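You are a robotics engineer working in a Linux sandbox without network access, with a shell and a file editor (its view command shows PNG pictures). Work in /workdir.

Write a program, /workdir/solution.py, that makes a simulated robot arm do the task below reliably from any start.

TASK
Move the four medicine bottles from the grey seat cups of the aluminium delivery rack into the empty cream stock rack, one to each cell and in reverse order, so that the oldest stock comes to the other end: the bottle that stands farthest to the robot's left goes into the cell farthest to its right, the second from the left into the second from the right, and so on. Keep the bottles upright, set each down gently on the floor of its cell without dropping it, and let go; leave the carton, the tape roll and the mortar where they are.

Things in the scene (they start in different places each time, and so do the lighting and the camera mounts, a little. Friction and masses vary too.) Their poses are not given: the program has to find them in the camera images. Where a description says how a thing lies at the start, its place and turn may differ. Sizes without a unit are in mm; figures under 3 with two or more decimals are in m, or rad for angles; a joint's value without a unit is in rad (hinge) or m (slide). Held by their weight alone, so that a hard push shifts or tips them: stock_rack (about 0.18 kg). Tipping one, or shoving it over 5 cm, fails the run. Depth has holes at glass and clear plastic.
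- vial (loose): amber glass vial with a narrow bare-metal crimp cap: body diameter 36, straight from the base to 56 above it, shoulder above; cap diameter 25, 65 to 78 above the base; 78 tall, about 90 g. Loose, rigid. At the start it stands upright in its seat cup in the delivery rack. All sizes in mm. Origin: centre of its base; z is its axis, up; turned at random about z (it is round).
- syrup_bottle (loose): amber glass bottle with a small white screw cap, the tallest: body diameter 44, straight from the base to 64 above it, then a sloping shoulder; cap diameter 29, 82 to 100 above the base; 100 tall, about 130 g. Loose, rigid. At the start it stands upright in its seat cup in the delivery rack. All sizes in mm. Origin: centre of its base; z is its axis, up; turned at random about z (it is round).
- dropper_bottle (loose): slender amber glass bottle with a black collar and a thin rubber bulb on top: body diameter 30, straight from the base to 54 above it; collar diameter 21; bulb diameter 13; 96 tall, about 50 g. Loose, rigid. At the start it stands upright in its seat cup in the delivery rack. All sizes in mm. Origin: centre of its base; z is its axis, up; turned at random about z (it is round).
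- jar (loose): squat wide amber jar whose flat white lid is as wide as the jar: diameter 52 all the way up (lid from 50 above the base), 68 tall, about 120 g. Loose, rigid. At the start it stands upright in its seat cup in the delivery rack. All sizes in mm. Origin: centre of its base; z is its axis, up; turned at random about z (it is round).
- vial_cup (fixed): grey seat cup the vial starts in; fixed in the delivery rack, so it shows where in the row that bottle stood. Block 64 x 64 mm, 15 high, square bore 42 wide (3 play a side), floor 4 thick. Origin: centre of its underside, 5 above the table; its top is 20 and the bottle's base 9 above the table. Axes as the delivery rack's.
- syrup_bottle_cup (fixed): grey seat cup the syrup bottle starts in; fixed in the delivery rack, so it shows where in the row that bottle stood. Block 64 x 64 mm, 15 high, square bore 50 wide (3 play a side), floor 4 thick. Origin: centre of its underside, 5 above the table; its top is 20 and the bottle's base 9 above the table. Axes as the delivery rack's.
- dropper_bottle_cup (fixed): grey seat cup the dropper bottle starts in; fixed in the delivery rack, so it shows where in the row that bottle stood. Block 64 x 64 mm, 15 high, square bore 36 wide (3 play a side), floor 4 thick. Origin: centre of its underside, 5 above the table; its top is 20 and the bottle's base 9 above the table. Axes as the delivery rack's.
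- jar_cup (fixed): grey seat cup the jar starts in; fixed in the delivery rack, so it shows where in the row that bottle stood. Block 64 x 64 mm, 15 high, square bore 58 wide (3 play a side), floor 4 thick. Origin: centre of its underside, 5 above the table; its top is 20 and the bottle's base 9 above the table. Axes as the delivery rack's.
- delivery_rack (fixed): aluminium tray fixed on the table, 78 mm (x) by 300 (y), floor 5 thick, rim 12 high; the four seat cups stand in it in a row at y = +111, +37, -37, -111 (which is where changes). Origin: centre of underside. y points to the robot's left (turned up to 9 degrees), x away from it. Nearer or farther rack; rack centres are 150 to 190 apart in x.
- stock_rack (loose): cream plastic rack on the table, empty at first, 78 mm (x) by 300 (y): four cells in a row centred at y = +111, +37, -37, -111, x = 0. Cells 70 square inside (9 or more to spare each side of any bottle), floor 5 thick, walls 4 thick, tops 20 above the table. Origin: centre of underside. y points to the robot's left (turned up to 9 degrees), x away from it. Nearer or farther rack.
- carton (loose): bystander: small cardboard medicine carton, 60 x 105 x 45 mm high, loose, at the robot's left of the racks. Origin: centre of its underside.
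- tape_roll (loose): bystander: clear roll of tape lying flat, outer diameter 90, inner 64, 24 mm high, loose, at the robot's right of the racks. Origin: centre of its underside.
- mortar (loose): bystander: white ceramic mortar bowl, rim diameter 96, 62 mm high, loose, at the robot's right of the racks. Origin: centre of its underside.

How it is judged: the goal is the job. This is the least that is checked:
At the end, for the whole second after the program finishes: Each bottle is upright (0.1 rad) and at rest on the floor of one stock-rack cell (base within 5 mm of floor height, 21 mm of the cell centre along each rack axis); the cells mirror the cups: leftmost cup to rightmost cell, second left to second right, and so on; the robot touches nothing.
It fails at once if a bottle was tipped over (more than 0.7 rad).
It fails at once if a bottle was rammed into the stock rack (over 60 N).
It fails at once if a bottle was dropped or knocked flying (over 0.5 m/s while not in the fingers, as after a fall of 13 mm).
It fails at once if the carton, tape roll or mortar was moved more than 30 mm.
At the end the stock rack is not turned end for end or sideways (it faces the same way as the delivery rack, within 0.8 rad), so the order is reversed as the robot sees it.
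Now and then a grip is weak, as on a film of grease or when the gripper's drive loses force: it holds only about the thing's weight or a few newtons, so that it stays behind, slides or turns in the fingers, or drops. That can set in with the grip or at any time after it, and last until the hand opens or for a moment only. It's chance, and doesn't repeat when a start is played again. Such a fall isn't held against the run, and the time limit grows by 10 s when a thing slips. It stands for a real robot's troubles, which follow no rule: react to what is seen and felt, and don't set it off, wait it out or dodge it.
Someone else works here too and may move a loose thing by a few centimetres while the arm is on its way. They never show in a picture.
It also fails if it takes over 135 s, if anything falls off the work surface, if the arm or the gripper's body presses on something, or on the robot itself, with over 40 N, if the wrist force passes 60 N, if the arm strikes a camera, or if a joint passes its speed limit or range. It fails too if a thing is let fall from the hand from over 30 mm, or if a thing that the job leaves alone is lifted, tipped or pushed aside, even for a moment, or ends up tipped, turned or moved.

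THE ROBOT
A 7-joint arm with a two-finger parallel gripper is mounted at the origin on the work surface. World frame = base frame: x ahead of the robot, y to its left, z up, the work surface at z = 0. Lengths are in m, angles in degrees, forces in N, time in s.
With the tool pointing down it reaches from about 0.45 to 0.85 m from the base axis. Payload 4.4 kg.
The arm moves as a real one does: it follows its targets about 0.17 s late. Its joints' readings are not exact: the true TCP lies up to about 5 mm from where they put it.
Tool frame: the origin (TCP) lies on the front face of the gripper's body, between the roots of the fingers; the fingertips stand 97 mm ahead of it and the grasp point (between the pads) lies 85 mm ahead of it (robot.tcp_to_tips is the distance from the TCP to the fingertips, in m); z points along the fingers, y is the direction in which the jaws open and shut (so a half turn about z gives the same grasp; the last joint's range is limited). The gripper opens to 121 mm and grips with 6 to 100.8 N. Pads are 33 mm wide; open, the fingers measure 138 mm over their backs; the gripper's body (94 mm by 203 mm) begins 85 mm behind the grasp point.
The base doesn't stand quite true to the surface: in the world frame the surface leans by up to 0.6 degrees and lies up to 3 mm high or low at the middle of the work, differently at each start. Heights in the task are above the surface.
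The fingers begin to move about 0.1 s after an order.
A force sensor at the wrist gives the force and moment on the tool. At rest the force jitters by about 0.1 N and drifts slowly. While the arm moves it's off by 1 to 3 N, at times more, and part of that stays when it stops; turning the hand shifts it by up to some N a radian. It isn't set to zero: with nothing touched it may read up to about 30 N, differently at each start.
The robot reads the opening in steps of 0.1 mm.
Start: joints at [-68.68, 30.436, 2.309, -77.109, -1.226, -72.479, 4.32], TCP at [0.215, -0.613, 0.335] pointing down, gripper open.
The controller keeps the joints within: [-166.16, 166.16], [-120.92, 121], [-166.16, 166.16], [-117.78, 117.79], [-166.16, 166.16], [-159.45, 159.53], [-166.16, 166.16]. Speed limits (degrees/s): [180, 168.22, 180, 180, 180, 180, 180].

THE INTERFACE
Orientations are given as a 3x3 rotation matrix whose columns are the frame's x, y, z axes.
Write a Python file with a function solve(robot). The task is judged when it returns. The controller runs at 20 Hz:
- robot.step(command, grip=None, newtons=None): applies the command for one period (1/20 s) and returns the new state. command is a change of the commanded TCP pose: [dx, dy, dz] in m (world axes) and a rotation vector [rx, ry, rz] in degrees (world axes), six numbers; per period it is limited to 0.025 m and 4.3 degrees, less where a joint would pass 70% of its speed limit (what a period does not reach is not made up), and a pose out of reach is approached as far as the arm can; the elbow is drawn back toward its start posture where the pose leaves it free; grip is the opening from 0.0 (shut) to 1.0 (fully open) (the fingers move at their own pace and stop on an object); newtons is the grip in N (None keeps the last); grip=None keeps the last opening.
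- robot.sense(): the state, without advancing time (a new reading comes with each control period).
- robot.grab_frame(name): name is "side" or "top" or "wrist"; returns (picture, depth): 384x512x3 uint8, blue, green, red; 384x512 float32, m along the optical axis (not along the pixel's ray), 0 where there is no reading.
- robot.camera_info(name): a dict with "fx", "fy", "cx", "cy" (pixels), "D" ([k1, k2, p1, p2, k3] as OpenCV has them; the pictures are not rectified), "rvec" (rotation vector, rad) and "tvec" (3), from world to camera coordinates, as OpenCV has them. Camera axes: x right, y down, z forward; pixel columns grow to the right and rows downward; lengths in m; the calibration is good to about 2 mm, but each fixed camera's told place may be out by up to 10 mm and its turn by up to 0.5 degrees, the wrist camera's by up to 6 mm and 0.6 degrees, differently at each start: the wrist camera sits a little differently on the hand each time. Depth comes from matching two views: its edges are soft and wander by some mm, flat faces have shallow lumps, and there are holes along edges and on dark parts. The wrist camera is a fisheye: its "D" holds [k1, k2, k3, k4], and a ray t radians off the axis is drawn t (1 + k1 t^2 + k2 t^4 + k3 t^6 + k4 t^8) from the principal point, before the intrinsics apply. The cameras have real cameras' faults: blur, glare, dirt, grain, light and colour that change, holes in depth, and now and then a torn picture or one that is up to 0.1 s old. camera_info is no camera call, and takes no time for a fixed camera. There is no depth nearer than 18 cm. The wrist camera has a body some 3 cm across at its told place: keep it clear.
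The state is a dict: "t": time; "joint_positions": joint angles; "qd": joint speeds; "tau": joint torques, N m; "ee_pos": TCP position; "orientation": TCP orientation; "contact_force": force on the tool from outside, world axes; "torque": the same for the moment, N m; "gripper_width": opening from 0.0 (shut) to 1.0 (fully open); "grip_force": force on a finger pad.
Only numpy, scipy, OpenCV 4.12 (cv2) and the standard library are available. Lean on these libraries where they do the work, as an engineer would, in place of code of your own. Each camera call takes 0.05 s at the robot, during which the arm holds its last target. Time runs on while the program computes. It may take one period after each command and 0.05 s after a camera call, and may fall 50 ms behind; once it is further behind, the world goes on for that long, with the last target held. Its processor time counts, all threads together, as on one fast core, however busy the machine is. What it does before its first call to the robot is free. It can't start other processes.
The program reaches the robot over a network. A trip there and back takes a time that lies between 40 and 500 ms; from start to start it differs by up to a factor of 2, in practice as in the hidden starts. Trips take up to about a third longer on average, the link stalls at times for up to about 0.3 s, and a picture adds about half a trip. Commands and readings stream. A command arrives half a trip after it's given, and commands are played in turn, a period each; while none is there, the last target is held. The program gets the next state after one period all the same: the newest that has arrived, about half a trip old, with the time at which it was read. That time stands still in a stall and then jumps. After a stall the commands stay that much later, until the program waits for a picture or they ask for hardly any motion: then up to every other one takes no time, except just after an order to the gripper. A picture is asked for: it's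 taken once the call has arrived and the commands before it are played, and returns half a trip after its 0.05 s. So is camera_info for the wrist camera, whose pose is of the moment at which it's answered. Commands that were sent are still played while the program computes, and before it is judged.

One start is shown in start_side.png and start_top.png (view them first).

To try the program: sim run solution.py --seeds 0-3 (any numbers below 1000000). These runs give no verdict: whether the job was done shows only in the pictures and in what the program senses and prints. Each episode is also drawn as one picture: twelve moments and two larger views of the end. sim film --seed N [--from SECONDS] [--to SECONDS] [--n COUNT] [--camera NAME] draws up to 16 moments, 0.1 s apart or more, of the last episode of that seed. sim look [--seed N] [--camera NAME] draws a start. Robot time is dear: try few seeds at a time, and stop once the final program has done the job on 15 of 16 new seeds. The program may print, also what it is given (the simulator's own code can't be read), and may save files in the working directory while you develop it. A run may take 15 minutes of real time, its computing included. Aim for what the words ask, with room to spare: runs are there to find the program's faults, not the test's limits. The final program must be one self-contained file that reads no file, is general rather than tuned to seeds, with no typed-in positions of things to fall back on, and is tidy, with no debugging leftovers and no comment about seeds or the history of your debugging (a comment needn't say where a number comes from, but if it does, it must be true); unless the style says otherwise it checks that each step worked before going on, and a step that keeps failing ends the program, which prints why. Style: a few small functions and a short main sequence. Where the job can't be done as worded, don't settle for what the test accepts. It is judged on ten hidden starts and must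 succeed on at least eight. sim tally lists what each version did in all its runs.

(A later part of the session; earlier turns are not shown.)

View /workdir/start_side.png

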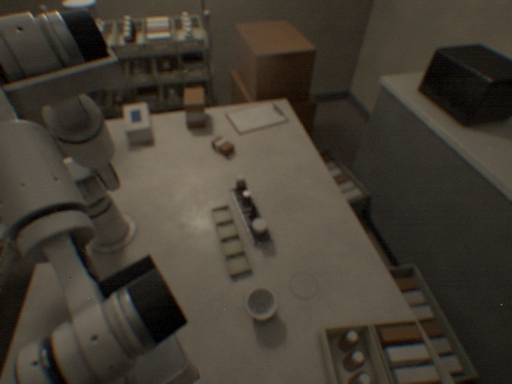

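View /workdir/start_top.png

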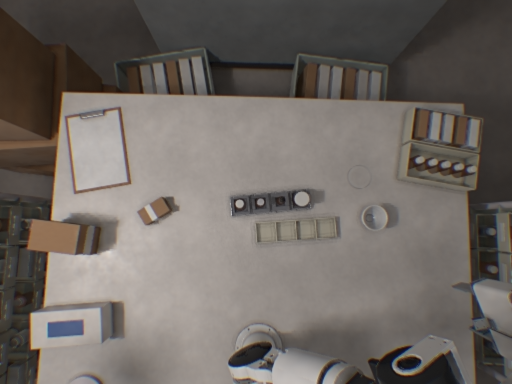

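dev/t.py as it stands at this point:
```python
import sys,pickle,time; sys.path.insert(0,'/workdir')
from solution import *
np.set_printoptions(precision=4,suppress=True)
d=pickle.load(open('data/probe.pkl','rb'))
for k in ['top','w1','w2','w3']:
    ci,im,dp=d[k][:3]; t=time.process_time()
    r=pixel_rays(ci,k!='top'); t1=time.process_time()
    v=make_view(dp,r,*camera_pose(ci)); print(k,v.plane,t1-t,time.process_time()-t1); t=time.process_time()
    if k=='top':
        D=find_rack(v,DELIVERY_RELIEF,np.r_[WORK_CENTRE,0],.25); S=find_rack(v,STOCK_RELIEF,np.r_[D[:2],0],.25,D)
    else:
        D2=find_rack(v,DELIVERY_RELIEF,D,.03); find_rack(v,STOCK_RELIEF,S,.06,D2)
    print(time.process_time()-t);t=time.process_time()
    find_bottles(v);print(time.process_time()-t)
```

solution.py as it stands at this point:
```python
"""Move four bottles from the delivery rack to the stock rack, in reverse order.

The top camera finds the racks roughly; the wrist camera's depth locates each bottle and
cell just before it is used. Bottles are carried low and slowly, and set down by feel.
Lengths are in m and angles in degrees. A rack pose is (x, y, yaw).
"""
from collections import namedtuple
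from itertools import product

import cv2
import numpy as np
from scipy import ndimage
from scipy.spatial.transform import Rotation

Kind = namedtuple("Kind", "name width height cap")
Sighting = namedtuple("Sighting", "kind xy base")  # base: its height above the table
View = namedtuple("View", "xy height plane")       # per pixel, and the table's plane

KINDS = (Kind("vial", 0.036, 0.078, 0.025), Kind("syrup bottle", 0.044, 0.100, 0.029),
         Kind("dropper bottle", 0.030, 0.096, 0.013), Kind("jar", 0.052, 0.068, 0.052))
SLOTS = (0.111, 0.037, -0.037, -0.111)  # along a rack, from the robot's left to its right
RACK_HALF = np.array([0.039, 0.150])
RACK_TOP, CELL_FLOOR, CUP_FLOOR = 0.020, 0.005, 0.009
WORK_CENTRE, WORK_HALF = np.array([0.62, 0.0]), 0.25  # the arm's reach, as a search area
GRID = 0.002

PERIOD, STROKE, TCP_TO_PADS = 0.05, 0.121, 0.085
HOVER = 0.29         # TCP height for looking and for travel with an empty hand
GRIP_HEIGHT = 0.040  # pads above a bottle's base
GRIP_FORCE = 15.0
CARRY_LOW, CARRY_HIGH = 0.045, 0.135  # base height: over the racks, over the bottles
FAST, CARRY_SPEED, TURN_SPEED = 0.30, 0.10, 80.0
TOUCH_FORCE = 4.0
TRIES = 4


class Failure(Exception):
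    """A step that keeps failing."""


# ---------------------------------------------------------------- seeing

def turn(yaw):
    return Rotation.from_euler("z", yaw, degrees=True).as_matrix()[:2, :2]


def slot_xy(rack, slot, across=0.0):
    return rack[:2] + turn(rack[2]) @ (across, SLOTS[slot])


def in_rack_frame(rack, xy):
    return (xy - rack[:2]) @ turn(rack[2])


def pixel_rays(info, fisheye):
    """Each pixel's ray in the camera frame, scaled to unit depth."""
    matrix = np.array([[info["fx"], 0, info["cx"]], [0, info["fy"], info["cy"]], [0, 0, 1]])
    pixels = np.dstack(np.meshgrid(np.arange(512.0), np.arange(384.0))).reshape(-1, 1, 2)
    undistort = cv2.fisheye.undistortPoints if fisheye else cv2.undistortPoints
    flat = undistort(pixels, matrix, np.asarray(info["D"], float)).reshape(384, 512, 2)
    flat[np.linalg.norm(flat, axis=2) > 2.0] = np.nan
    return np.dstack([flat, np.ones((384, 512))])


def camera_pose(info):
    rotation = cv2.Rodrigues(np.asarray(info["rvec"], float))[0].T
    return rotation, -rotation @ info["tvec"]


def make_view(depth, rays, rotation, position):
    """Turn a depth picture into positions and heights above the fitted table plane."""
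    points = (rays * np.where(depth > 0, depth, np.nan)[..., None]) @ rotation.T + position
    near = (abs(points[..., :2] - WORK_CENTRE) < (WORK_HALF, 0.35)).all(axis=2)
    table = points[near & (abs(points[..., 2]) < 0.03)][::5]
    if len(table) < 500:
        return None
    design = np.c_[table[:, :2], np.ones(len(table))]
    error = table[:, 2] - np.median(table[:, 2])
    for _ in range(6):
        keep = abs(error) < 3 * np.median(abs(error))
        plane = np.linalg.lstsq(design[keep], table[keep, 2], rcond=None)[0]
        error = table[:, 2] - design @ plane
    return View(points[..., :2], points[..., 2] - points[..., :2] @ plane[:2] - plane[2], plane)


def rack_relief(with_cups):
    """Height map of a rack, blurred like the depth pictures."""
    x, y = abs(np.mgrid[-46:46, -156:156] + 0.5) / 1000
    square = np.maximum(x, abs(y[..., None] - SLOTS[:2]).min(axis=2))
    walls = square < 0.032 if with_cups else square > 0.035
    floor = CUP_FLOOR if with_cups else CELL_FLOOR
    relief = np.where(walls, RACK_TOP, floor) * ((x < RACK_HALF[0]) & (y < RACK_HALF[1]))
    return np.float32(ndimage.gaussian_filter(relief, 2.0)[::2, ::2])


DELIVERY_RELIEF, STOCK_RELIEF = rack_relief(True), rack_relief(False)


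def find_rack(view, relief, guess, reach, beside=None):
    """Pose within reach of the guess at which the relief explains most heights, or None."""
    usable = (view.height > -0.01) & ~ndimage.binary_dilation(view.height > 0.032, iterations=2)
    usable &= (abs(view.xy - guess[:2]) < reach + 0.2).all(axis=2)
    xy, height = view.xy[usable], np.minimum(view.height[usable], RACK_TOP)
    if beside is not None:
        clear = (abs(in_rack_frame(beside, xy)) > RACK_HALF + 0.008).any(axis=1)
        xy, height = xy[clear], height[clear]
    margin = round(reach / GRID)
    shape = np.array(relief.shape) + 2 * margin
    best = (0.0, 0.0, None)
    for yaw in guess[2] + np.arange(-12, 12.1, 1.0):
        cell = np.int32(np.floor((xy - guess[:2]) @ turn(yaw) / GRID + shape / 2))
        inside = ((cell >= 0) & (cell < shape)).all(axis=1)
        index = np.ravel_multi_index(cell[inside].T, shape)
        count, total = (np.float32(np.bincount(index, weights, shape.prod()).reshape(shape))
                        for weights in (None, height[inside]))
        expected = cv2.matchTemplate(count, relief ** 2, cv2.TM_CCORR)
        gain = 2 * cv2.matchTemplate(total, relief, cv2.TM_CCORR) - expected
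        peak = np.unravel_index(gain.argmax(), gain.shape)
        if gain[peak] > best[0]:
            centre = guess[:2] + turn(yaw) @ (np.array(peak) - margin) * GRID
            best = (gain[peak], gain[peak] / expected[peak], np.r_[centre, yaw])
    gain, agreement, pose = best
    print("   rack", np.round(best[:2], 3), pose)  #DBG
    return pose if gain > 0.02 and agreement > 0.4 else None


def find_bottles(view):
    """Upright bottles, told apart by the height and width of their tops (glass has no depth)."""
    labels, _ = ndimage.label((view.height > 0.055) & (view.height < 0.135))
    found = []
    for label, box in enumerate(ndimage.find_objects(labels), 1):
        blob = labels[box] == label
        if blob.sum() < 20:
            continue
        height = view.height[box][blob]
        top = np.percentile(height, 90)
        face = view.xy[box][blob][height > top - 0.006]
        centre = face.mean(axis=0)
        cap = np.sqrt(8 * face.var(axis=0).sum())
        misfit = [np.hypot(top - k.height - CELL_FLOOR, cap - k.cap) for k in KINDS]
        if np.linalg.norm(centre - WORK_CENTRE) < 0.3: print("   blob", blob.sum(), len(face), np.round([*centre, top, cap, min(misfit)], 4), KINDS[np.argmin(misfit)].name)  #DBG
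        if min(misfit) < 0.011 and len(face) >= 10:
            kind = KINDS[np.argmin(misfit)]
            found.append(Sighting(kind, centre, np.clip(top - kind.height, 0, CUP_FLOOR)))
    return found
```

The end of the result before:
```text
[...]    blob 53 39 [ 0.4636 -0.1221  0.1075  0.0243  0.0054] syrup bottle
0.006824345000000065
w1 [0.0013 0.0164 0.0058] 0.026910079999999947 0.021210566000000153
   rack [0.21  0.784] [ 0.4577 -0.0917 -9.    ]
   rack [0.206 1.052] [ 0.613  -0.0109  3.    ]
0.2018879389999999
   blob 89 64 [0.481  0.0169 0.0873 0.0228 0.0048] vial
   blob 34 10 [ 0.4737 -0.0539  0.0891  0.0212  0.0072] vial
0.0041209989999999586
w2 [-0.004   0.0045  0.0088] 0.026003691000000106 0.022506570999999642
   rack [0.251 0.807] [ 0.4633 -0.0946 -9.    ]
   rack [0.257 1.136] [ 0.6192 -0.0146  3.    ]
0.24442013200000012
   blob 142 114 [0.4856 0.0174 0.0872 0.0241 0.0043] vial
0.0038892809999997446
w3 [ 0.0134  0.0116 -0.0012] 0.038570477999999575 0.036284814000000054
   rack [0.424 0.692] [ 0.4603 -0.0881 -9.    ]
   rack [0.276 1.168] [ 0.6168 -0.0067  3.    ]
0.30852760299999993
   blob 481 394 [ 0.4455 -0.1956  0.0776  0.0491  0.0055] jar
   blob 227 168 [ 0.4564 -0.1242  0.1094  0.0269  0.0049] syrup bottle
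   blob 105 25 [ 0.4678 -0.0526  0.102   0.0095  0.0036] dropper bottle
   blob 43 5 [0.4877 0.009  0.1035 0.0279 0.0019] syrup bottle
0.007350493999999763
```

```bash
cd /workdir; cat >> solution.py <<'E'


# ---------------------------------------------------------------- the arm

class Arm:
    """The robot with its hand pointing down. pose is the commanded (x, y, z, yaw)."""

    def __init__(self, robot):
        self.robot = robot
        info = robot.camera_info("wrist")
        self.state = robot.sense()
        hand, (rotation, position) = self.state["orientation"], camera_pose(info)
        self.rays = pixel_rays(info, fisheye=True)
        self.mount_rotation = hand.T @ rotation
        self.mount_position = hand.T @ (position - self.state["ee_pos"])
        self.pose = np.r_[self.state["ee_pos"], np.degrees(np.arctan2(hand[1, 0], hand[0, 0]))]

    @property
    def width(self):
        return self.state["gripper_width"] * STROKE

    def step(self, change=(0, 0, 0, 0), **grip):
        self.state = self.robot.step([*change[:3], 0, 0, change[3]], **grip)
        self.pose = self.pose + change

    def wait(self, seconds):
        """Hold still; returns the mean wrist force over the last readings."""
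        forces = []
        for _ in range(round(seconds / PERIOD)):
            self.step()
            forces.append(self.state["contact_force"])
        return np.mean(forces[-3:], axis=0)

    def move(self, points, speed, yaw=None, stop=lambda: False):
        """Go smoothly through the points. Returns False if stop() cut the move short."""
        yaw = self.pose[3] if yaw is None else yaw
        points = np.vstack([self.pose[:3], points])
        along = np.r_[0, np.linalg.norm(np.diff(points, axis=0), axis=1).cumsum()]
        steps = int(max(along[-1] / speed, abs(yaw - self.pose[3]) / TURN_SPEED) / PERIOD) + 1
        samples = np.linspace(0, along[-1], steps + 1)
        path = [np.interp(samples, along, axis) for axis in points.T]
        path.append(np.linspace(self.pose[3], yaw, steps + 1))
        window = np.hanning(10 if speed < FAST else 14)[1:-1]
        for change in np.transpose([np.convolve(np.diff(p), window / window.sum()) for p in path]):
            self.step(change)
            if stop():
                return False
        return True

    def fingers(self, width):
        """Order an opening and wait until the fingers are there or hold something."""
        self.step(grip=width / STROKE, newtons=GRIP_FORCE)
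        closing, widths = width < self.width, []
        for _ in range(60):
            self.step()
            widths.append(self.width)
            still = len(widths) > 3 and np.ptp(widths[-4:]) < 0.0003
            if abs(self.width - width) < 0.003 or closing and still and self.state["grip_force"] > 1:
                return

    def look(self):
        """A view from the wrist camera, taken at rest."""
        for _ in range(TRIES):
            self.wait(0.35)
            depth = self.robot.grab_frame("wrist")[1]
            self.state = self.robot.sense()
            hand, position = self.state["orientation"], self.state["ee_pos"]
            if abs(self.state["qd"]).max() > 2.0:
                print("   moving", abs(self.state["qd"]).max())  #DBG
                continue
            if np.linalg.norm(position - self.pose[:3]) > 0.004:  # the target was not reached
                print("   resync", position - self.pose[:3])  #DBG
                self.pose[:3] = position
            view = make_view(depth, self.rays, hand @ self.mount_rotation,
                             position + hand @ self.mount_position)
            if view:
                return view
        raise Failure("the wrist camera gives no usable picture")


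# ---------------------------------------------------------------- the job

def survey(robot):
    """Rough poses of the delivery rack and the stock rack, from the top camera."""
    info = robot.camera_info("top")
    rays = pixel_rays(info, fisheye=False)
    for _ in range(TRIES):
        view = make_view(robot.grab_frame("top")[1], rays, *camera_pose(info))
        delivery = view and find_rack(view, DELIVERY_RELIEF, np.r_[WORK_CENTRE, 0], WORK_HALF)
        if delivery is not None:
            stock = find_rack(view, STOCK_RELIEF, np.r_[delivery[:2], 0], 0.22, delivery)
            if stock is not None:
                return delivery, stock
    raise Failure("the top camera does not show both racks")


def table_z(view, xy):
    return view.plane @ np.r_[xy, 1]


def sight_bottle(arm, xy, radius):
    """Look for the upright bottle nearest to xy; returns it (or None) and the view."""
    for _ in range(2):
        view = arm.look()
        bottle = min(find_bottles(view), key=lambda b: np.linalg.norm(b.xy - xy), default=None)
        if bottle and np.linalg.norm(bottle.xy - xy) < radius:
            return bottle, view
    return None, view


def solve(robot):
    delivery, stock = survey(robot)
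    arm = Arm(robot)
    xy = slot_xy(delivery, 0)
    arm.move([[*(turn(-35) @ (0.6, 0)), arm.pose[2]], [*xy, HOVER]], FAST, delivery[2] - 90)
    a, view = sight_bottle(arm, xy, 0.035)
    delivery = find_rack(view, DELIVERY_RELIEF, delivery, 0.03)
    stock = find_rack(view, STOCK_RELIEF, stock, 0.06, delivery)
    yaw = arm.pose[3]
    arm.move([arm.pose[:3]], FAST, yaw + 180)
    b, view = sight_bottle(arm, a.xy, 0.035)
    bias = (a.xy - b.xy) / 2
    arm.mount_position[:2] -= (turn(yaw).T @ bias) * (1, -1)
    print("bias", bias)
    for slot in range(4):
        facing = 90 if slot < 2 else -90
        xy = slot_xy(delivery, slot)
        arm.step(grip=1.0)
        arm.move([[*xy, HOVER]], FAST, delivery[2] + facing)
        b, view = sight_bottle(arm, xy, 0.035)
        print(arm.state["t"], b, b.xy - xy)
        arm.step(grip=(b.kind.width + 0.03) / STROKE)
        z0 = table_z(view, b.xy) + GRIP_HEIGHT + TCP_TO_PADS
        arm.move([[*b.xy, HOVER - 0.03], [*b.xy, z0 + CUP_FLOOR]], 0.15)
        arm.wait(0.2)
        arm.fingers(0)
        print(arm.state["t"], "width", arm.width, arm.state["grip_force"])
        z = z0 + CARRY_LOW
        arm.move([[*b.xy, z]], 0.06)
        side = np.sign(stock[0] - delivery[0])
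        arm.move([[*slot_xy(delivery, slot, side * .075), z], [*slot_xy(stock, 3 - slot, -side * .075), z]], CARRY_SPEED, stock[2] + facing)
        view = arm.look()
        stock = find_rack(view, STOCK_RELIEF, stock, 0.06, delivery)
        cell = slot_xy(stock, 3 - slot)
        arm.move([[*cell, z]], CARRY_SPEED)
        view = arm.look()
        stock = find_rack(view, STOCK_RELIEF, stock, 0.06, delivery)
        z1 = table_z(view, cell) + GRIP_HEIGHT + TCP_TO_PADS + CELL_FLOOR
        f0 = arm.wait(0.15)
        touch = lambda: arm.state["contact_force"][2] - f0[2] > TOUCH_FORCE
        ok = arm.move([[*cell, z1 + 0.006]], 0.04, stop=touch) and arm.move([[*cell, z1 - 0.008]], 0.008, stop=touch)
        print(arm.state["t"], "touch", not ok, arm.state["ee_pos"][2] - z1, arm.pose[2] - z1, z1 - z0 - CELL_FLOOR, arm.width)
        arm.fingers(b.kind.width + 0.025)
        arm.move([[*cell, HOVER]], 0.15)
        b, view = sight_bottle(arm, cell, 0.035)
        print(arm.state["t"], "placed", b, b.xy - cell)
E
cat > dev/rec.py <<'E'
import sys,pickle,time,os,traceback,numpy as np
src=open('/workdir/solution.py').read(); ns={'__name__':'sol'}; exec(compile(src,'solution.py','exec'),ns)
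np.set_printoptions(precision=4,suppress=True)
class P:
    def __init__(s,r): s.r=r; s.log=[]; s.fr=[]; s.tcp_to_tips=r.tcp_to_tips; s.ci={}
    def step(s,c,**k): st=s.r.step(c,**k); s.log.append((c,k,st)); return st
    def sense(s): return s.r.sense()
    def camera_info(s,n): s.ci[n]=s.r.camera_info(n); return s.ci[n]
    def grab_frame(s,n): f=s.r.grab_frame(n); s.fr.append((n,f,s.r.sense())); return f
def solve(robot):
    p=P(robot)
    try: ns['solve'](p)
    except Exception: print(traceback.format_exc())
    name='/workdir/data/%d.pkl'%(time.time()*1000%1e8); print(name)
    pickle.dump((p.log,p.fr,p.ci),open(name,'wb'))
E
sim run dev/rec.py --seeds 1-2
```

```text
seed 1: ran (2.67 s, 0.78 s of it while the program computed)
  peaks (forces smoothed over 0.04 s; joint_speed as a share of its limit): {'wrist_N': 0.04, 'joint_speed': 0.0}
  printed:
       rack [0.122 0.591] [ 0.683  -0.0315  8.    ]
       rack [0.012 0.115] [ 0.4429  0.0401 12.    ]
       rack [0.141 0.667] [ 0.6827 -0.0296  8.    ]
       rack [0.012 0.121] [ 0.443   0.0401 12.    ]
       rack [0.13  0.647] [ 0.6847 -0.0293  8.    ]
       rack [0.008 0.079] [ 0.4446  0.0424 12.    ]
       rack [0.122 0.588] [ 0.683  -0.0315  8.    ]
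       rack [0.008 0.077] [ 0.4429  0.0401 12.    ]
    Traceback (most recent call last):
      File "/workdir/dev/rec.py", line 12, in solve
        try: ns['solve'](p)
             ~~~~~~~~~~~^^^
      File "solution.py", line 257, in solve
        delivery, stock = survey(robot)
                          ~~~~~~^^^^^^^
      File "solution.py", line 239, in survey
        raise Failure("the top camera does not show both racks")
    sol.Failure: the top camera does not show both racks
    
    /workdir/data/17541204.pkl
seed 2: ran (10.83 s, 0.5 s of it while the program computed)
  peaks (forces smoothed over 0.04 s; joint_speed as a share of its limit): {'wrist_N': 1.34, 'joint_speed': 0.42}
  printed:
       rack [0.163 0.699] [ 0.494  -0.1236 -7.    ]
       rack [0.064 0.669] [ 0.7249 -0.0611 -8.    ]
       blob 197 141 [ 0.4634 -0.2236  0.1094  0.0269  0.0048] syrup bottle
       blob 519 462 [ 0.4765 -0.1531  0.0775  0.0479  0.0061] jar
       blob 135 134 [ 0.4862 -0.0813  0.0875  0.0244  0.0045] vial
       blob 95 24 [ 0.4977 -0.0108  0.1033  0.0103  0.0036] dropper bottle
       rack [0.456 0.748] [ 0.4805 -0.1194 -9.    ]
       rack [0.202 1.247] [  0.7134  -0.0692 -10.    ]
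       moving 4.9066030159981056
       moving 4.555767098867697
       moving 3.6283156908036256
       moving 3.205869364679832
    Traceback (most recent call last):
      File "/workdir/dev/rec.py", line 12, in solve
        try: ns['solve'](p)
             ~~~~~~~~~~~^^^
      File "solution.py", line 266, in solve
        b, view = sight_bottle(arm, a.xy, 0.035)
                  ~~~~~~~~~~~~^^^^^^^^^^^^^^^^^^
      File "solution.py", line 249, in sight_bottle
        view = arm.look()
      File "solution.py", line 223, in look
        raise Failure("the wrist camera gives no usable picture")
    sol.Failure: the wrist camera gives no usable picture
    
    /workdir/data/17548400.pkl
seed 2 drawn, picture: /workdir/pics/film_3_2.png
2 run
```

```bash
cd /workdir; cat > dev/t.py <<'E'
import sys,pickle,time; sys.path.insert(0,'/workdir')
from solution import *
np.set_printoptions(precision=4,suppress=True)
log,fr,ci=pickle.load(open('data/17541204.pkl','rb'))
r=pixel_rays(ci['top'],False)
im,dp=fr[0][1]
v=make_view(dp,r,*camera_pose(ci['top'])); print(v.plane)
col=cv2.applyColorMap(np.uint8(np.clip((np.nan_to_num(v.height)+.01)/.04,0,1)*255),cv2.COLORMAP_TURBO)
cv2.imwrite('pics/a.png',cv2.resize(np.hstack([im,col]),None,fx=1.5,fy=1.5))
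log,fr,ci=pickle.load(open('data/17548400.pkl','rb'))
for c,k,s in log[-34::2]: print(s['t'],s['qd'],s['ee_pos'])
E
python3 dev/t.py
```

View /workdir/pics/a.png

```text
[-0.0143  0.0082  0.0072]
6.9167 [ -4.0953  -0.5509   5.2241  -1.1991  -1.4931  -0.1601 -73.1908] [ 0.5082 -0.0132  0.2901]
7.0167 [ -2.9221  -0.3777   3.4665  -0.7768  -0.9137  -0.0792 -64.2925] [ 0.5082 -0.0132  0.2901]
7.1083 [ -0.4902  -0.0224   0.517   -0.1131   0.1158   0.1019 -49.8818] [ 0.5082 -0.0132  0.2901]
7.2083 [  1.6245   0.0923  -1.973   -0.0408  -0.0607  -0.0347 -31.6555] [ 0.5082 -0.0132  0.2901]
7.3167 [  4.6171   0.2491  -5.8152   0.842    1.8169   0.0847 -15.7259] [ 0.5077 -0.0136  0.2902]
7.4167 [ 5.6421  0.7174 -7.4907  1.4149  1.9568 -0.0975 -7.7691] [ 0.5076 -0.0138  0.2903]
7.5083 [ 6.0962  0.9728 -7.639   1.5684  2.0887 -0.2005 -4.4121] [ 0.5076 -0.0138  0.2903]
7.8333 [ 1.4852  0.3165 -1.7368  0.2827  0.3975  0.1374 -0.7467] [ 0.5076 -0.0136  0.2902]
7.9417 [ 1.4955  0.0436 -1.9292  0.4925  0.785  -0.038  -0.8899] [ 0.5076 -0.0135  0.2903]
8.0333 [ 3.5159  0.3947 -4.8309  0.9889  1.3517  0.1469 -1.6677] [ 0.5076 -0.0135  0.2903]
8.3667 [ 2.0665  0.6521 -2.5272  0.4685  0.8175 -0.1088 -1.0707] [ 0.5076 -0.0137  0.2902]
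8.4667 [ 0.9311 -0.0126 -0.8584  0.4358  0.368   0.0209 -0.4327] [ 0.5076 -0.0136  0.2902]
8.5667 [ 2.4598  0.4804 -3.2405  0.703   1.0809 -0.0952 -1.1392] [ 0.5077 -0.0135  0.2903]
8.6667 [ 3.9682  0.5707 -5.1739  1.0295  1.3888 -0.2147 -1.6154] [ 0.5077 -0.0137  0.2903]
8.9917 [ 0.9174  0.1577 -1.1761  0.3881  0.3136 -0.0215 -0.4499] [ 0.5077 -0.0136  0.2902]
9.1 [ 0.9958  0.0955 -1.0889  0.3288  0.473   0.0972 -0.5089] [ 0.5077 -0.0135  0.2903]
9.1917 [ 2.4137  0.4904 -3.5148  0.808   1.1732 -0.066  -1.1353] [ 0.5077 -0.0135  0.2903]
```

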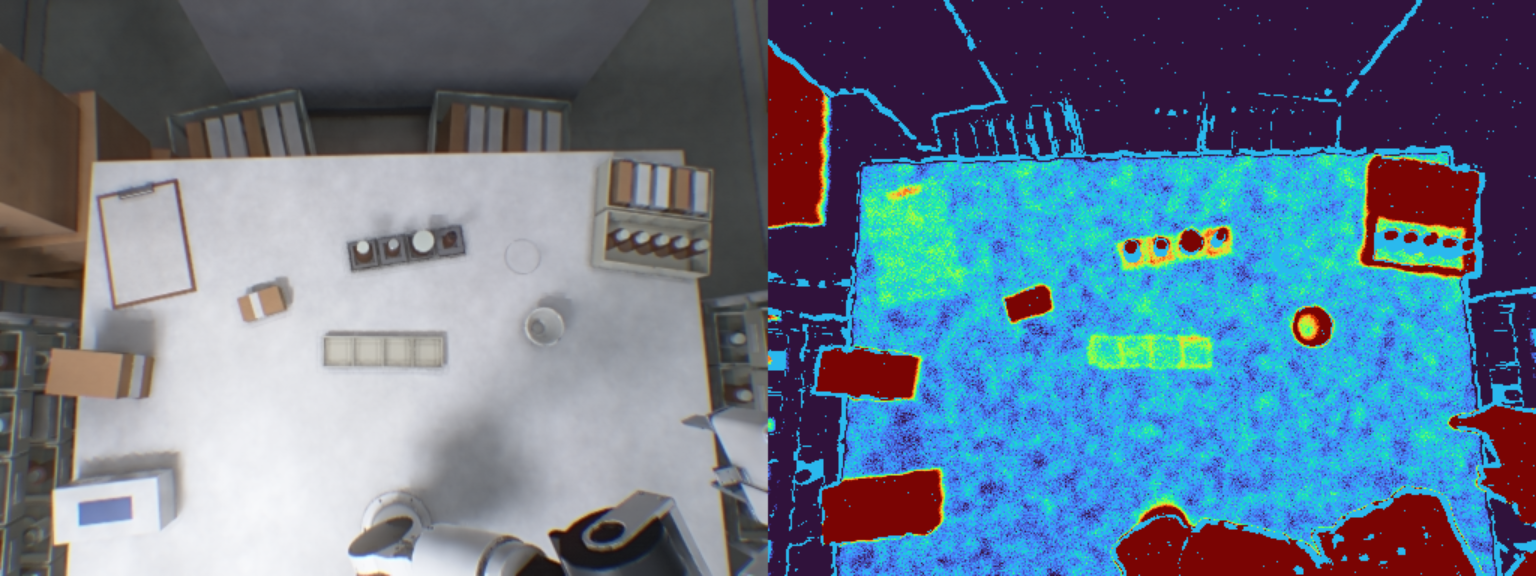

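```bash
cd /workdir; python3 - <<'E'
s=open('solution.py').read()
s=s.replace("WORK_CENTRE, WORK_HALF = np.array([0.62, 0.0]), 0.25  # the arm's reach, as a search area","WORK_CENTRE, WORK_HALF = np.array([0.60, 0.0]), 0.28  # the arm's reach, as a search area")
s=s.replace("reach, beside=None):","reach, beside=None, sweep=12):").replace("np.arange(-12, 12.1, 1.0)","np.linspace(-sweep, sweep, 25)")
s=s.replace("""        delivery = view and find_rack(view, DELIVERY_RELIEF, np.r_[WORK_CENTRE, 0], WORK_HALF)
""","""        delivery = view and find_rack(view, DELIVERY_RELIEF, middle, WORK_HALF, sweep=24)
""").replace("np.r_[delivery[:2], 0], 0.22, delivery)","middle, WORK_HALF, delivery, sweep=24)")
s=s.replace("    rays = pixel_rays(info, fisheye=False)\n","    rays, middle = pixel_rays(info, fisheye=False), np.r_[WORK_CENTRE, 0]\n")
s=s.replace("""            if abs(self.state["qd"]).max() > 2.0:
                print("   moving", abs(self.state["qd"]).max())  #DBG
                continue
""","")
open('solution.py','w').write(s)
E
sim run dev/rec.py --seeds 1-2
```

```text
seed 1: ran (72.46 s, 1.12 s of it while the program computed)
  peaks (forces smoothed over 0.04 s; joint_speed as a share of its limit): {'wrist_N': 32.16, 'joint_speed': 0.45}
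  printed:
       rack [0.123 0.595] [ 0.6831 -0.0307  8.    ]
       rack [0.08  0.781] [ 0.4192  0.0363 -2.    ]
       blob 99 22 [ 0.7021 -0.1479  0.1002  0.0105  0.0026] dropper bottle
       blob 507 442 [ 0.6948 -0.0784  0.0783  0.0482  0.0065] jar
       blob 139 128 [ 0.6866 -0.006   0.088   0.0241  0.0051] vial
       blob 204 171 [0.6777 0.0645 0.11   0.0266 0.0055] syrup bottle
       rack [0.403 0.748] [ 0.6905 -0.0419  7.    ]
       rack [0.225 1.204] [ 0.4269  0.0301 -2.    ]
       blob 203 168 [0.6734 0.0619 0.1099 0.0271 0.0052] syrup bottle
    bias [0.0021 0.0013]
       blob 201 171 [0.6761 0.0635 0.1099 0.027  0.0053] syrup bottle
       blob 51 35 [ 0.6827 -0.0038  0.0889  0.0197  0.0079] vial
    9.025 Sighting(kind=Kind(name='syrup bottle', width=0.044, height=0.1, cap=0.029), xy=array([0.6761, 0.0635]), base=np.float64(0.009)) [-0.0009 -0.0048]
    11.2667 width 0.0434808784676354 15.00102985650301
       rack [0.523 1.331] [ 0.4265  0.0221 -3.    ]
       rack [0.533 1.2  ] [ 0.4284  0.02   -3.    ]
    20.1417 touch True 8.520183431681705e-05 -0.0023611111111108973 0.001669451187227171 0.0434808784676354
       blob 91 56 [ 0.6848 -0.0152  0.088   0.0226  0.0055] vial
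       blob 352 287 [ 0.6916 -0.0896  0.078   0.051   0.0051] jar
       blob 201 168 [ 0.4212 -0.0885  0.106   0.027   0.0022] syrup bottle
       blob 59 11 [ 0.7044 -0.1585  0.0978  0.0108  0.0038] dropper bottle
    22.5 placed Sighting(kind=Kind(name='syrup bottle', width=0.044, height=0.1, cap=0.029), xy=array([ 0.4212, -0.0885]), base=np.float64(0.006005793347191313)) [0.0005 0.0003]
       blob 133 118 [ 0.686  -0.0092  0.0879  0.0241  0.0049] vial
       blob 80 52 [ 0.4212 -0.083   0.1063  0.0247  0.0045] syrup bottle
       blob 275 224 [ 0.6929 -0.0734  0.0785  0.0395  0.0137] jar
    24.55 Sighting(kind=Kind(name='vial', width=0.036, height=0.078, cap=0.025), xy=array([ 0.686 , -0.0092]), base=np.float64(0.009)) [ 0.    -0.004]
    26.8 width 0.03542886393659181 14.998017121106386
       rack [0.428 1.158] [ 0.4265  0.0221 -3.    ]
       rack [0.433 1.231] [ 0.4265  0.0221 -3.    ]
    34.9083 touch True 0.00016212399410100997 -0.002199999999999813 0.0013210600982095687 0.03542886393659181
       blob 125 110 [ 0.4251 -0.0149  0.084   0.0232  0.0021] vial
       blob 321 243 [ 0.6909 -0.0869  0.0778  0.0497  0.0053] jar
       blob 64 34 [ 0.4191 -0.0791  0.106   0.0183  0.0073] dropper bottle
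    37.275 placed Sighting(kind=Kind(name='vial', width=0.036, height=0.078, cap=0.025), xy=array([ 0.4251, -0.0149]), base=np.float64(0.005960743705594643)) [0.0005 0.    ]
       blob 93 27 [ 0.7043 -0.1519  0.1042  0.0109  0.0038] dropper bottle
       blob 519 457 [ 0.6955 -0.0833  0.0781  0.0481  0.0064] jar
       blob 129 71 [ 0.423  -0.0825  0.1059  0.0254  0.0037] syrup bottle
    40.575 Sighting(kind=Kind(name='jar', width=0.052, height=0.068, cap=0.052), xy=array([ 0.6955, -0.0833]), base=np.float64(0.009)) [ 0.0005 -0.0047]
    42.825 width 0.05078963011889036 14.999970942735672
       rack [0.368 1.185] [ 0.4266  0.0241 -3.    ]
       rack [0.347 1.279] [ 0.4266  0.0241 -3.    ]
    51.6583 touch True -7.934439345830269e-05 -0.002599999999999797 0.0016684361392664314 0.05078963011889036
       blob 63 14 [ 0.7009 -0.155   0.0985  0.0147  0.0031] dropper bottle
       blob 196 161 [ 0.4189 -0.0839  0.1063  0.0259  0.0034] syrup bottle
       blob 133 132 [ 0.4243 -0.0126  0.0844  0.0246  0.0014] vial
       blob 500 453 [0.4287 0.0611 0.074  0.0487 0.0035] jar
    54.0167 placed Sighting(kind=Kind(name='jar', width=0.052, height=0.068, cap=0.052), xy=array([0.4287, 0.0611]), base=np.float64(0.00604998454818588)) [0.0002 0.0001]
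       blob 78 22 [ 0.7047 -0.1539  0.1041  0.0094  0.0048] dropper bottle
       blob 36 18 [ 0.4257 -0.093   0.107   0.0285  0.0021] syrup bottle
    56.325 Sighting(kind=Kind(name='dropper bottle', width=0.03, height=0.096, cap=0.013), xy=array([ 0.7047, -0.1539]), base=np.float64(0.008147200583756481)) [ 0.0006 -0.0018]
    58.5167 width 0.02948276089828269 14.99777751043439
       rack [0.456 1.251] [ 0.4246  0.0242 -3.    ]
       rack [0.418 1.229] [ 0.4246  0.0242 -3.    ]
    68.7 touch True 5.8244260540601944e-05 -0.002361111111110953 0.0012891237914066699 0.02948276089828269
       blob 190 134 [ 0.4178 -0.0834  0.106   0.0263  0.0029] syrup bottle
       blob 128 112 [ 0.4224 -0.011   0.0842  0.0235  0.0019] vial
       blob 493 446 [0.4282 0.0631 0.0741 0.0464 0.0057] jar
       blob 87 23 [0.4298 0.1357 0.0981 0.0097 0.0044] dropper bottle
    71.0583 placed Sighting(kind=Kind(name='dropper bottle', width=0.03, height=0.096, cap=0.013), xy=array([0.4298, 0.1357]), base=np.float64(0.0020867167709281847)) [-0.0006  0.0006]
    /workdir/data/17661035.pkl
seed 2: ran (74.61 s, 1.07 s of it while the program computed)
  peaks (forces smoothed over 0.04 s; joint_speed as a share of its limit): {'wrist_N': 15.62, 'joint_speed': 0.42}; upsets: ['stock_rack was moved 19 mm at 13.1 s']
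  printed:
       rack [0.164 0.689] [ 0.4939 -0.1224 -8.    ]
       rack [0.067 0.715] [ 0.7266 -0.0622 -8.    ]
       blob 198 142 [ 0.4633 -0.2236  0.1087  0.0269  0.0043] syrup bottle
       blob 508 456 [ 0.4766 -0.1528  0.0772  0.0479  0.0059] jar
       blob 136 135 [ 0.4865 -0.0813  0.0875  0.0244  0.0046] vial
       blob 93 27 [ 0.4975 -0.0106  0.1029  0.0103  0.0033] dropper bottle
       rack [0.443 0.736] [ 0.4804 -0.1183 -9.    ]
       rack [0.196 1.382] [ 0.7135 -0.0682 -9.    ]
       blob 53 34 [ 0.5045 -0.0135  0.0859  0.0173  0.0083] vial
       blob 85 65 [ 0.4933 -0.0845  0.0879  0.0198  0.0072] vial
    bias [-0.0035  0.0015]
       blob 94 24 [ 0.4998 -0.0156  0.1022  0.0104  0.0029] dropper bottle
       blob 78 59 [ 0.4898 -0.0824  0.0877  0.0196  0.0072] vial
    8.8417 Sighting(kind=Kind(name='dropper bottle', width=0.03, height=0.096, cap=0.013), xy=array([ 0.4998, -0.0156]), base=np.float64(0.006239179934270547)) [ 0.002 -0.007]
    11.1917 width 0.02948276089828269 14.991451988462359
       rack [0.622 1.357] [ 0.7353 -0.0839 -9.    ]
       rack [0.587 1.243] [ 0.7356 -0.0819 -9.    ]
    20.1417 touch True 0.001154750754047973 -0.0017999999999998295 -0.0005826101458775391 0.02948276089828269
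       blob 90 59 [ 0.4977 -0.0851  0.0873  0.022   0.0052] vial
       blob 313 246 [ 0.489  -0.1579  0.077   0.0487  0.0051] jar
       blob 80 20 [ 0.7183 -0.1936  0.0986  0.0099  0.0039] dropper bottle
       blob 42 18 [ 0.4784 -0.2202  0.1094  0.0269  0.0049] syrup bottle
    22.6583 placed Sighting(kind=Kind(name='dropper bottle', width=0.03, height=0.096, cap=0.013), xy=array([ 0.7183, -0.1936]), base=np.float64(0.0026267277800697403)) [ 0.0004 -0.0001]
       blob 136 119 [ 0.4897 -0.087   0.0875  0.0241  0.0046] vial
       blob 318 261 [ 0.4827 -0.1536  0.0776  0.0418  0.0112] jar
       blob 38 6 [ 0.6996 -0.1833  0.1038  0.0243  0.0049] syrup bottle
    24.7667 Sighting(kind=Kind(name='vial', width=0.036, height=0.078, cap=0.025), xy=array([ 0.4897, -0.087 ]), base=np.float64(0.009)) [ 0.0035 -0.0053]
    27.0667 width 0.03542886393659181 14.995739087462425
       rack [0.54  1.261] [ 0.7336 -0.0816 -9.    ]
       rack [0.443 1.296] [ 0.7339 -0.0796 -9.    ]
    35.375 touch True 0.0013360880050636015 -0.001972222222222042 0.0003202227517720745 0.03542886393659181
       blob 137 119 [ 0.729  -0.1187  0.0836  0.0239  0.0012] vial
       blob 138 92 [ 0.4891 -0.1452  0.0778  0.0444  0.009 ] jar
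       blob 54 13 [ 0.7176 -0.1914  0.0924  0.0094  0.0093] dropper bottle
    38.0583 placed Sighting(kind=Kind(name='vial', width=0.036, height=0.078, cap=0.025), xy=array([ 0.729 , -0.1187]), base=np.float64(0.005573488805456439)) [ 0.0012 -0.0006]
       blob 204 197 [ 0.4697 -0.2298  0.1091  0.0277  0.0043] syrup bottle
       blob 515 462 [ 0.4824 -0.1603  0.0773  0.0484  0.0056] jar
       blob 74 16 [ 0.7144 -0.1964  0.0946  0.0095  0.0073] dropper bottle
       blob 23 13 [ 0.7222 -0.1301  0.0825  0.0174  0.0076] vial
    41.55 Sighting(kind=Kind(name='jar', width=0.052, height=0.068, cap=0.052), xy=array([ 0.4824, -0.1603]), base=np.float64(0.009)) [ 0.0077 -0.0055]
    43.8 width 0.05091350726552179 15.47305693016824
       rack [0.358 1.255] [ 0.7346 -0.0756 -9.    ]
       rack [0.376 1.247] [ 0.7349 -0.0737 -9.    ]
    53.6167 touch True -0.005941891929176518 -0.007942477202839984 0.001460582154229094 0.05078963011889036
       blob 147 90 [ 0.4723 -0.221   0.1084  0.0275  0.0037] syrup bottle
       blob 87 24 [ 0.7169 -0.1859  0.099   0.0099  0.0037] dropper bottle
       blob 135 131 [ 0.7282 -0.1148  0.0835  0.0242  0.0009] vial
       blob 515 462 [ 0.7411 -0.039   0.0735  0.0486  0.0035] jar
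    56.1417 placed Sighting(kind=Kind(name='jar', width=0.052, height=0.068, cap=0.052), xy=array([ 0.7411, -0.039 ]), base=np.float64(0.00554445088775532)) [0.0008 0.0001]
       blob 206 176 [ 0.4705 -0.2327  0.1091  0.0274  0.0044] syrup bottle
       blob 25 11 [ 0.7109 -0.2029  0.0827  0.0248  0.0004] vial
    58.4833 Sighting(kind=Kind(name='syrup bottle', width=0.044, height=0.1, cap=0.029), xy=array([ 0.4705, -0.2327]), base=np.float64(0.009)) [ 0.0075 -0.0048]
    60.7333 width 0.043357001321003966 14.994230540469289
       rack [0.428 1.357] [ 0.7326 -0.0753 -9.    ]
       rack [0.434 1.311] [ 0.7329 -0.0733 -9.    ]
    70.7333 touch True 0.0013362316368744076 -0.0011944444444443036 0.0023754982112890776 0.043357001321003966
       blob 88 19 [ 0.715  -0.186   0.0951  0.0111  0.0062] dropper bottle
       blob 128 113 [ 0.7268 -0.1114  0.0835  0.0233  0.0017] vial
       blob 517 466 [ 0.74   -0.0359  0.0733  0.0473  0.0047] jar
       blob 190 165 [0.7498 0.0336 0.1051 0.0263 0.0027] syrup bottle
    73.2 placed Sighting(kind=Kind(name='syrup bottle', width=0.044, height=0.1, cap=0.029), xy=array([0.7498, 0.0336]), base=np.float64(0.0050988493056366435)) [-0.0002 -0.0007]
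    /workdir/data/17671128.pkl
seed 1 drawn, picture: /workdir/pics/film_5_1.png
seed 2 drawn, picture: /workdir/pics/film_5_2.png
2 run
```

```bash
cd /workdir; cat > dev/plot.py <<'E'
import sys,pickle,numpy as np,cv2
rows=[]
for f in sys.argv[1:]:
    log,fr,ci=pickle.load(open(f,'rb'))
    t=np.array([s['t'] for c,k,s in log]); g=lambda k:np.array([s[k] for c,_,s in log])
    F=g('contact_force'); F=F-np.median(F,axis=0)
    im=np.full((500,1800,3),255,np.uint8); X=t/t[-1]*1790
    def pl(y,c): cv2.polylines(im,[np.int32(np.c_[X,y])],False,c,1,cv2.LINE_AA)
    for v in range(-10,40,10): cv2.line(im,(0,380-v*8),(1800,380-v*8),(220,220,220))
    for v in range(0,int(t[-1]),5): cv2.putText(im,str(v),(int(v/t[-1]*1790),495),0,.4,0)
    for i,c in enumerate([(0,0,255),(0,160,0),(255,0,0)]): pl(380-F[:,i]*8,c)
    pl(300-g('ee_pos')[:,2]*900,(0,0,0)); pl(250-g('gripper_width')*121*2,(200,0,200)); pl(380-g('grip_force')*8,(0,160,255))
    rows.append(im)
cv2.imwrite('pics/a.png',np.vstack(rows))
E
python3 dev/plot.py data/17661035.pkl data/17671128.pkl
```

View /workdir/pics/a.png

View /workdir/pics/film_5_2.png

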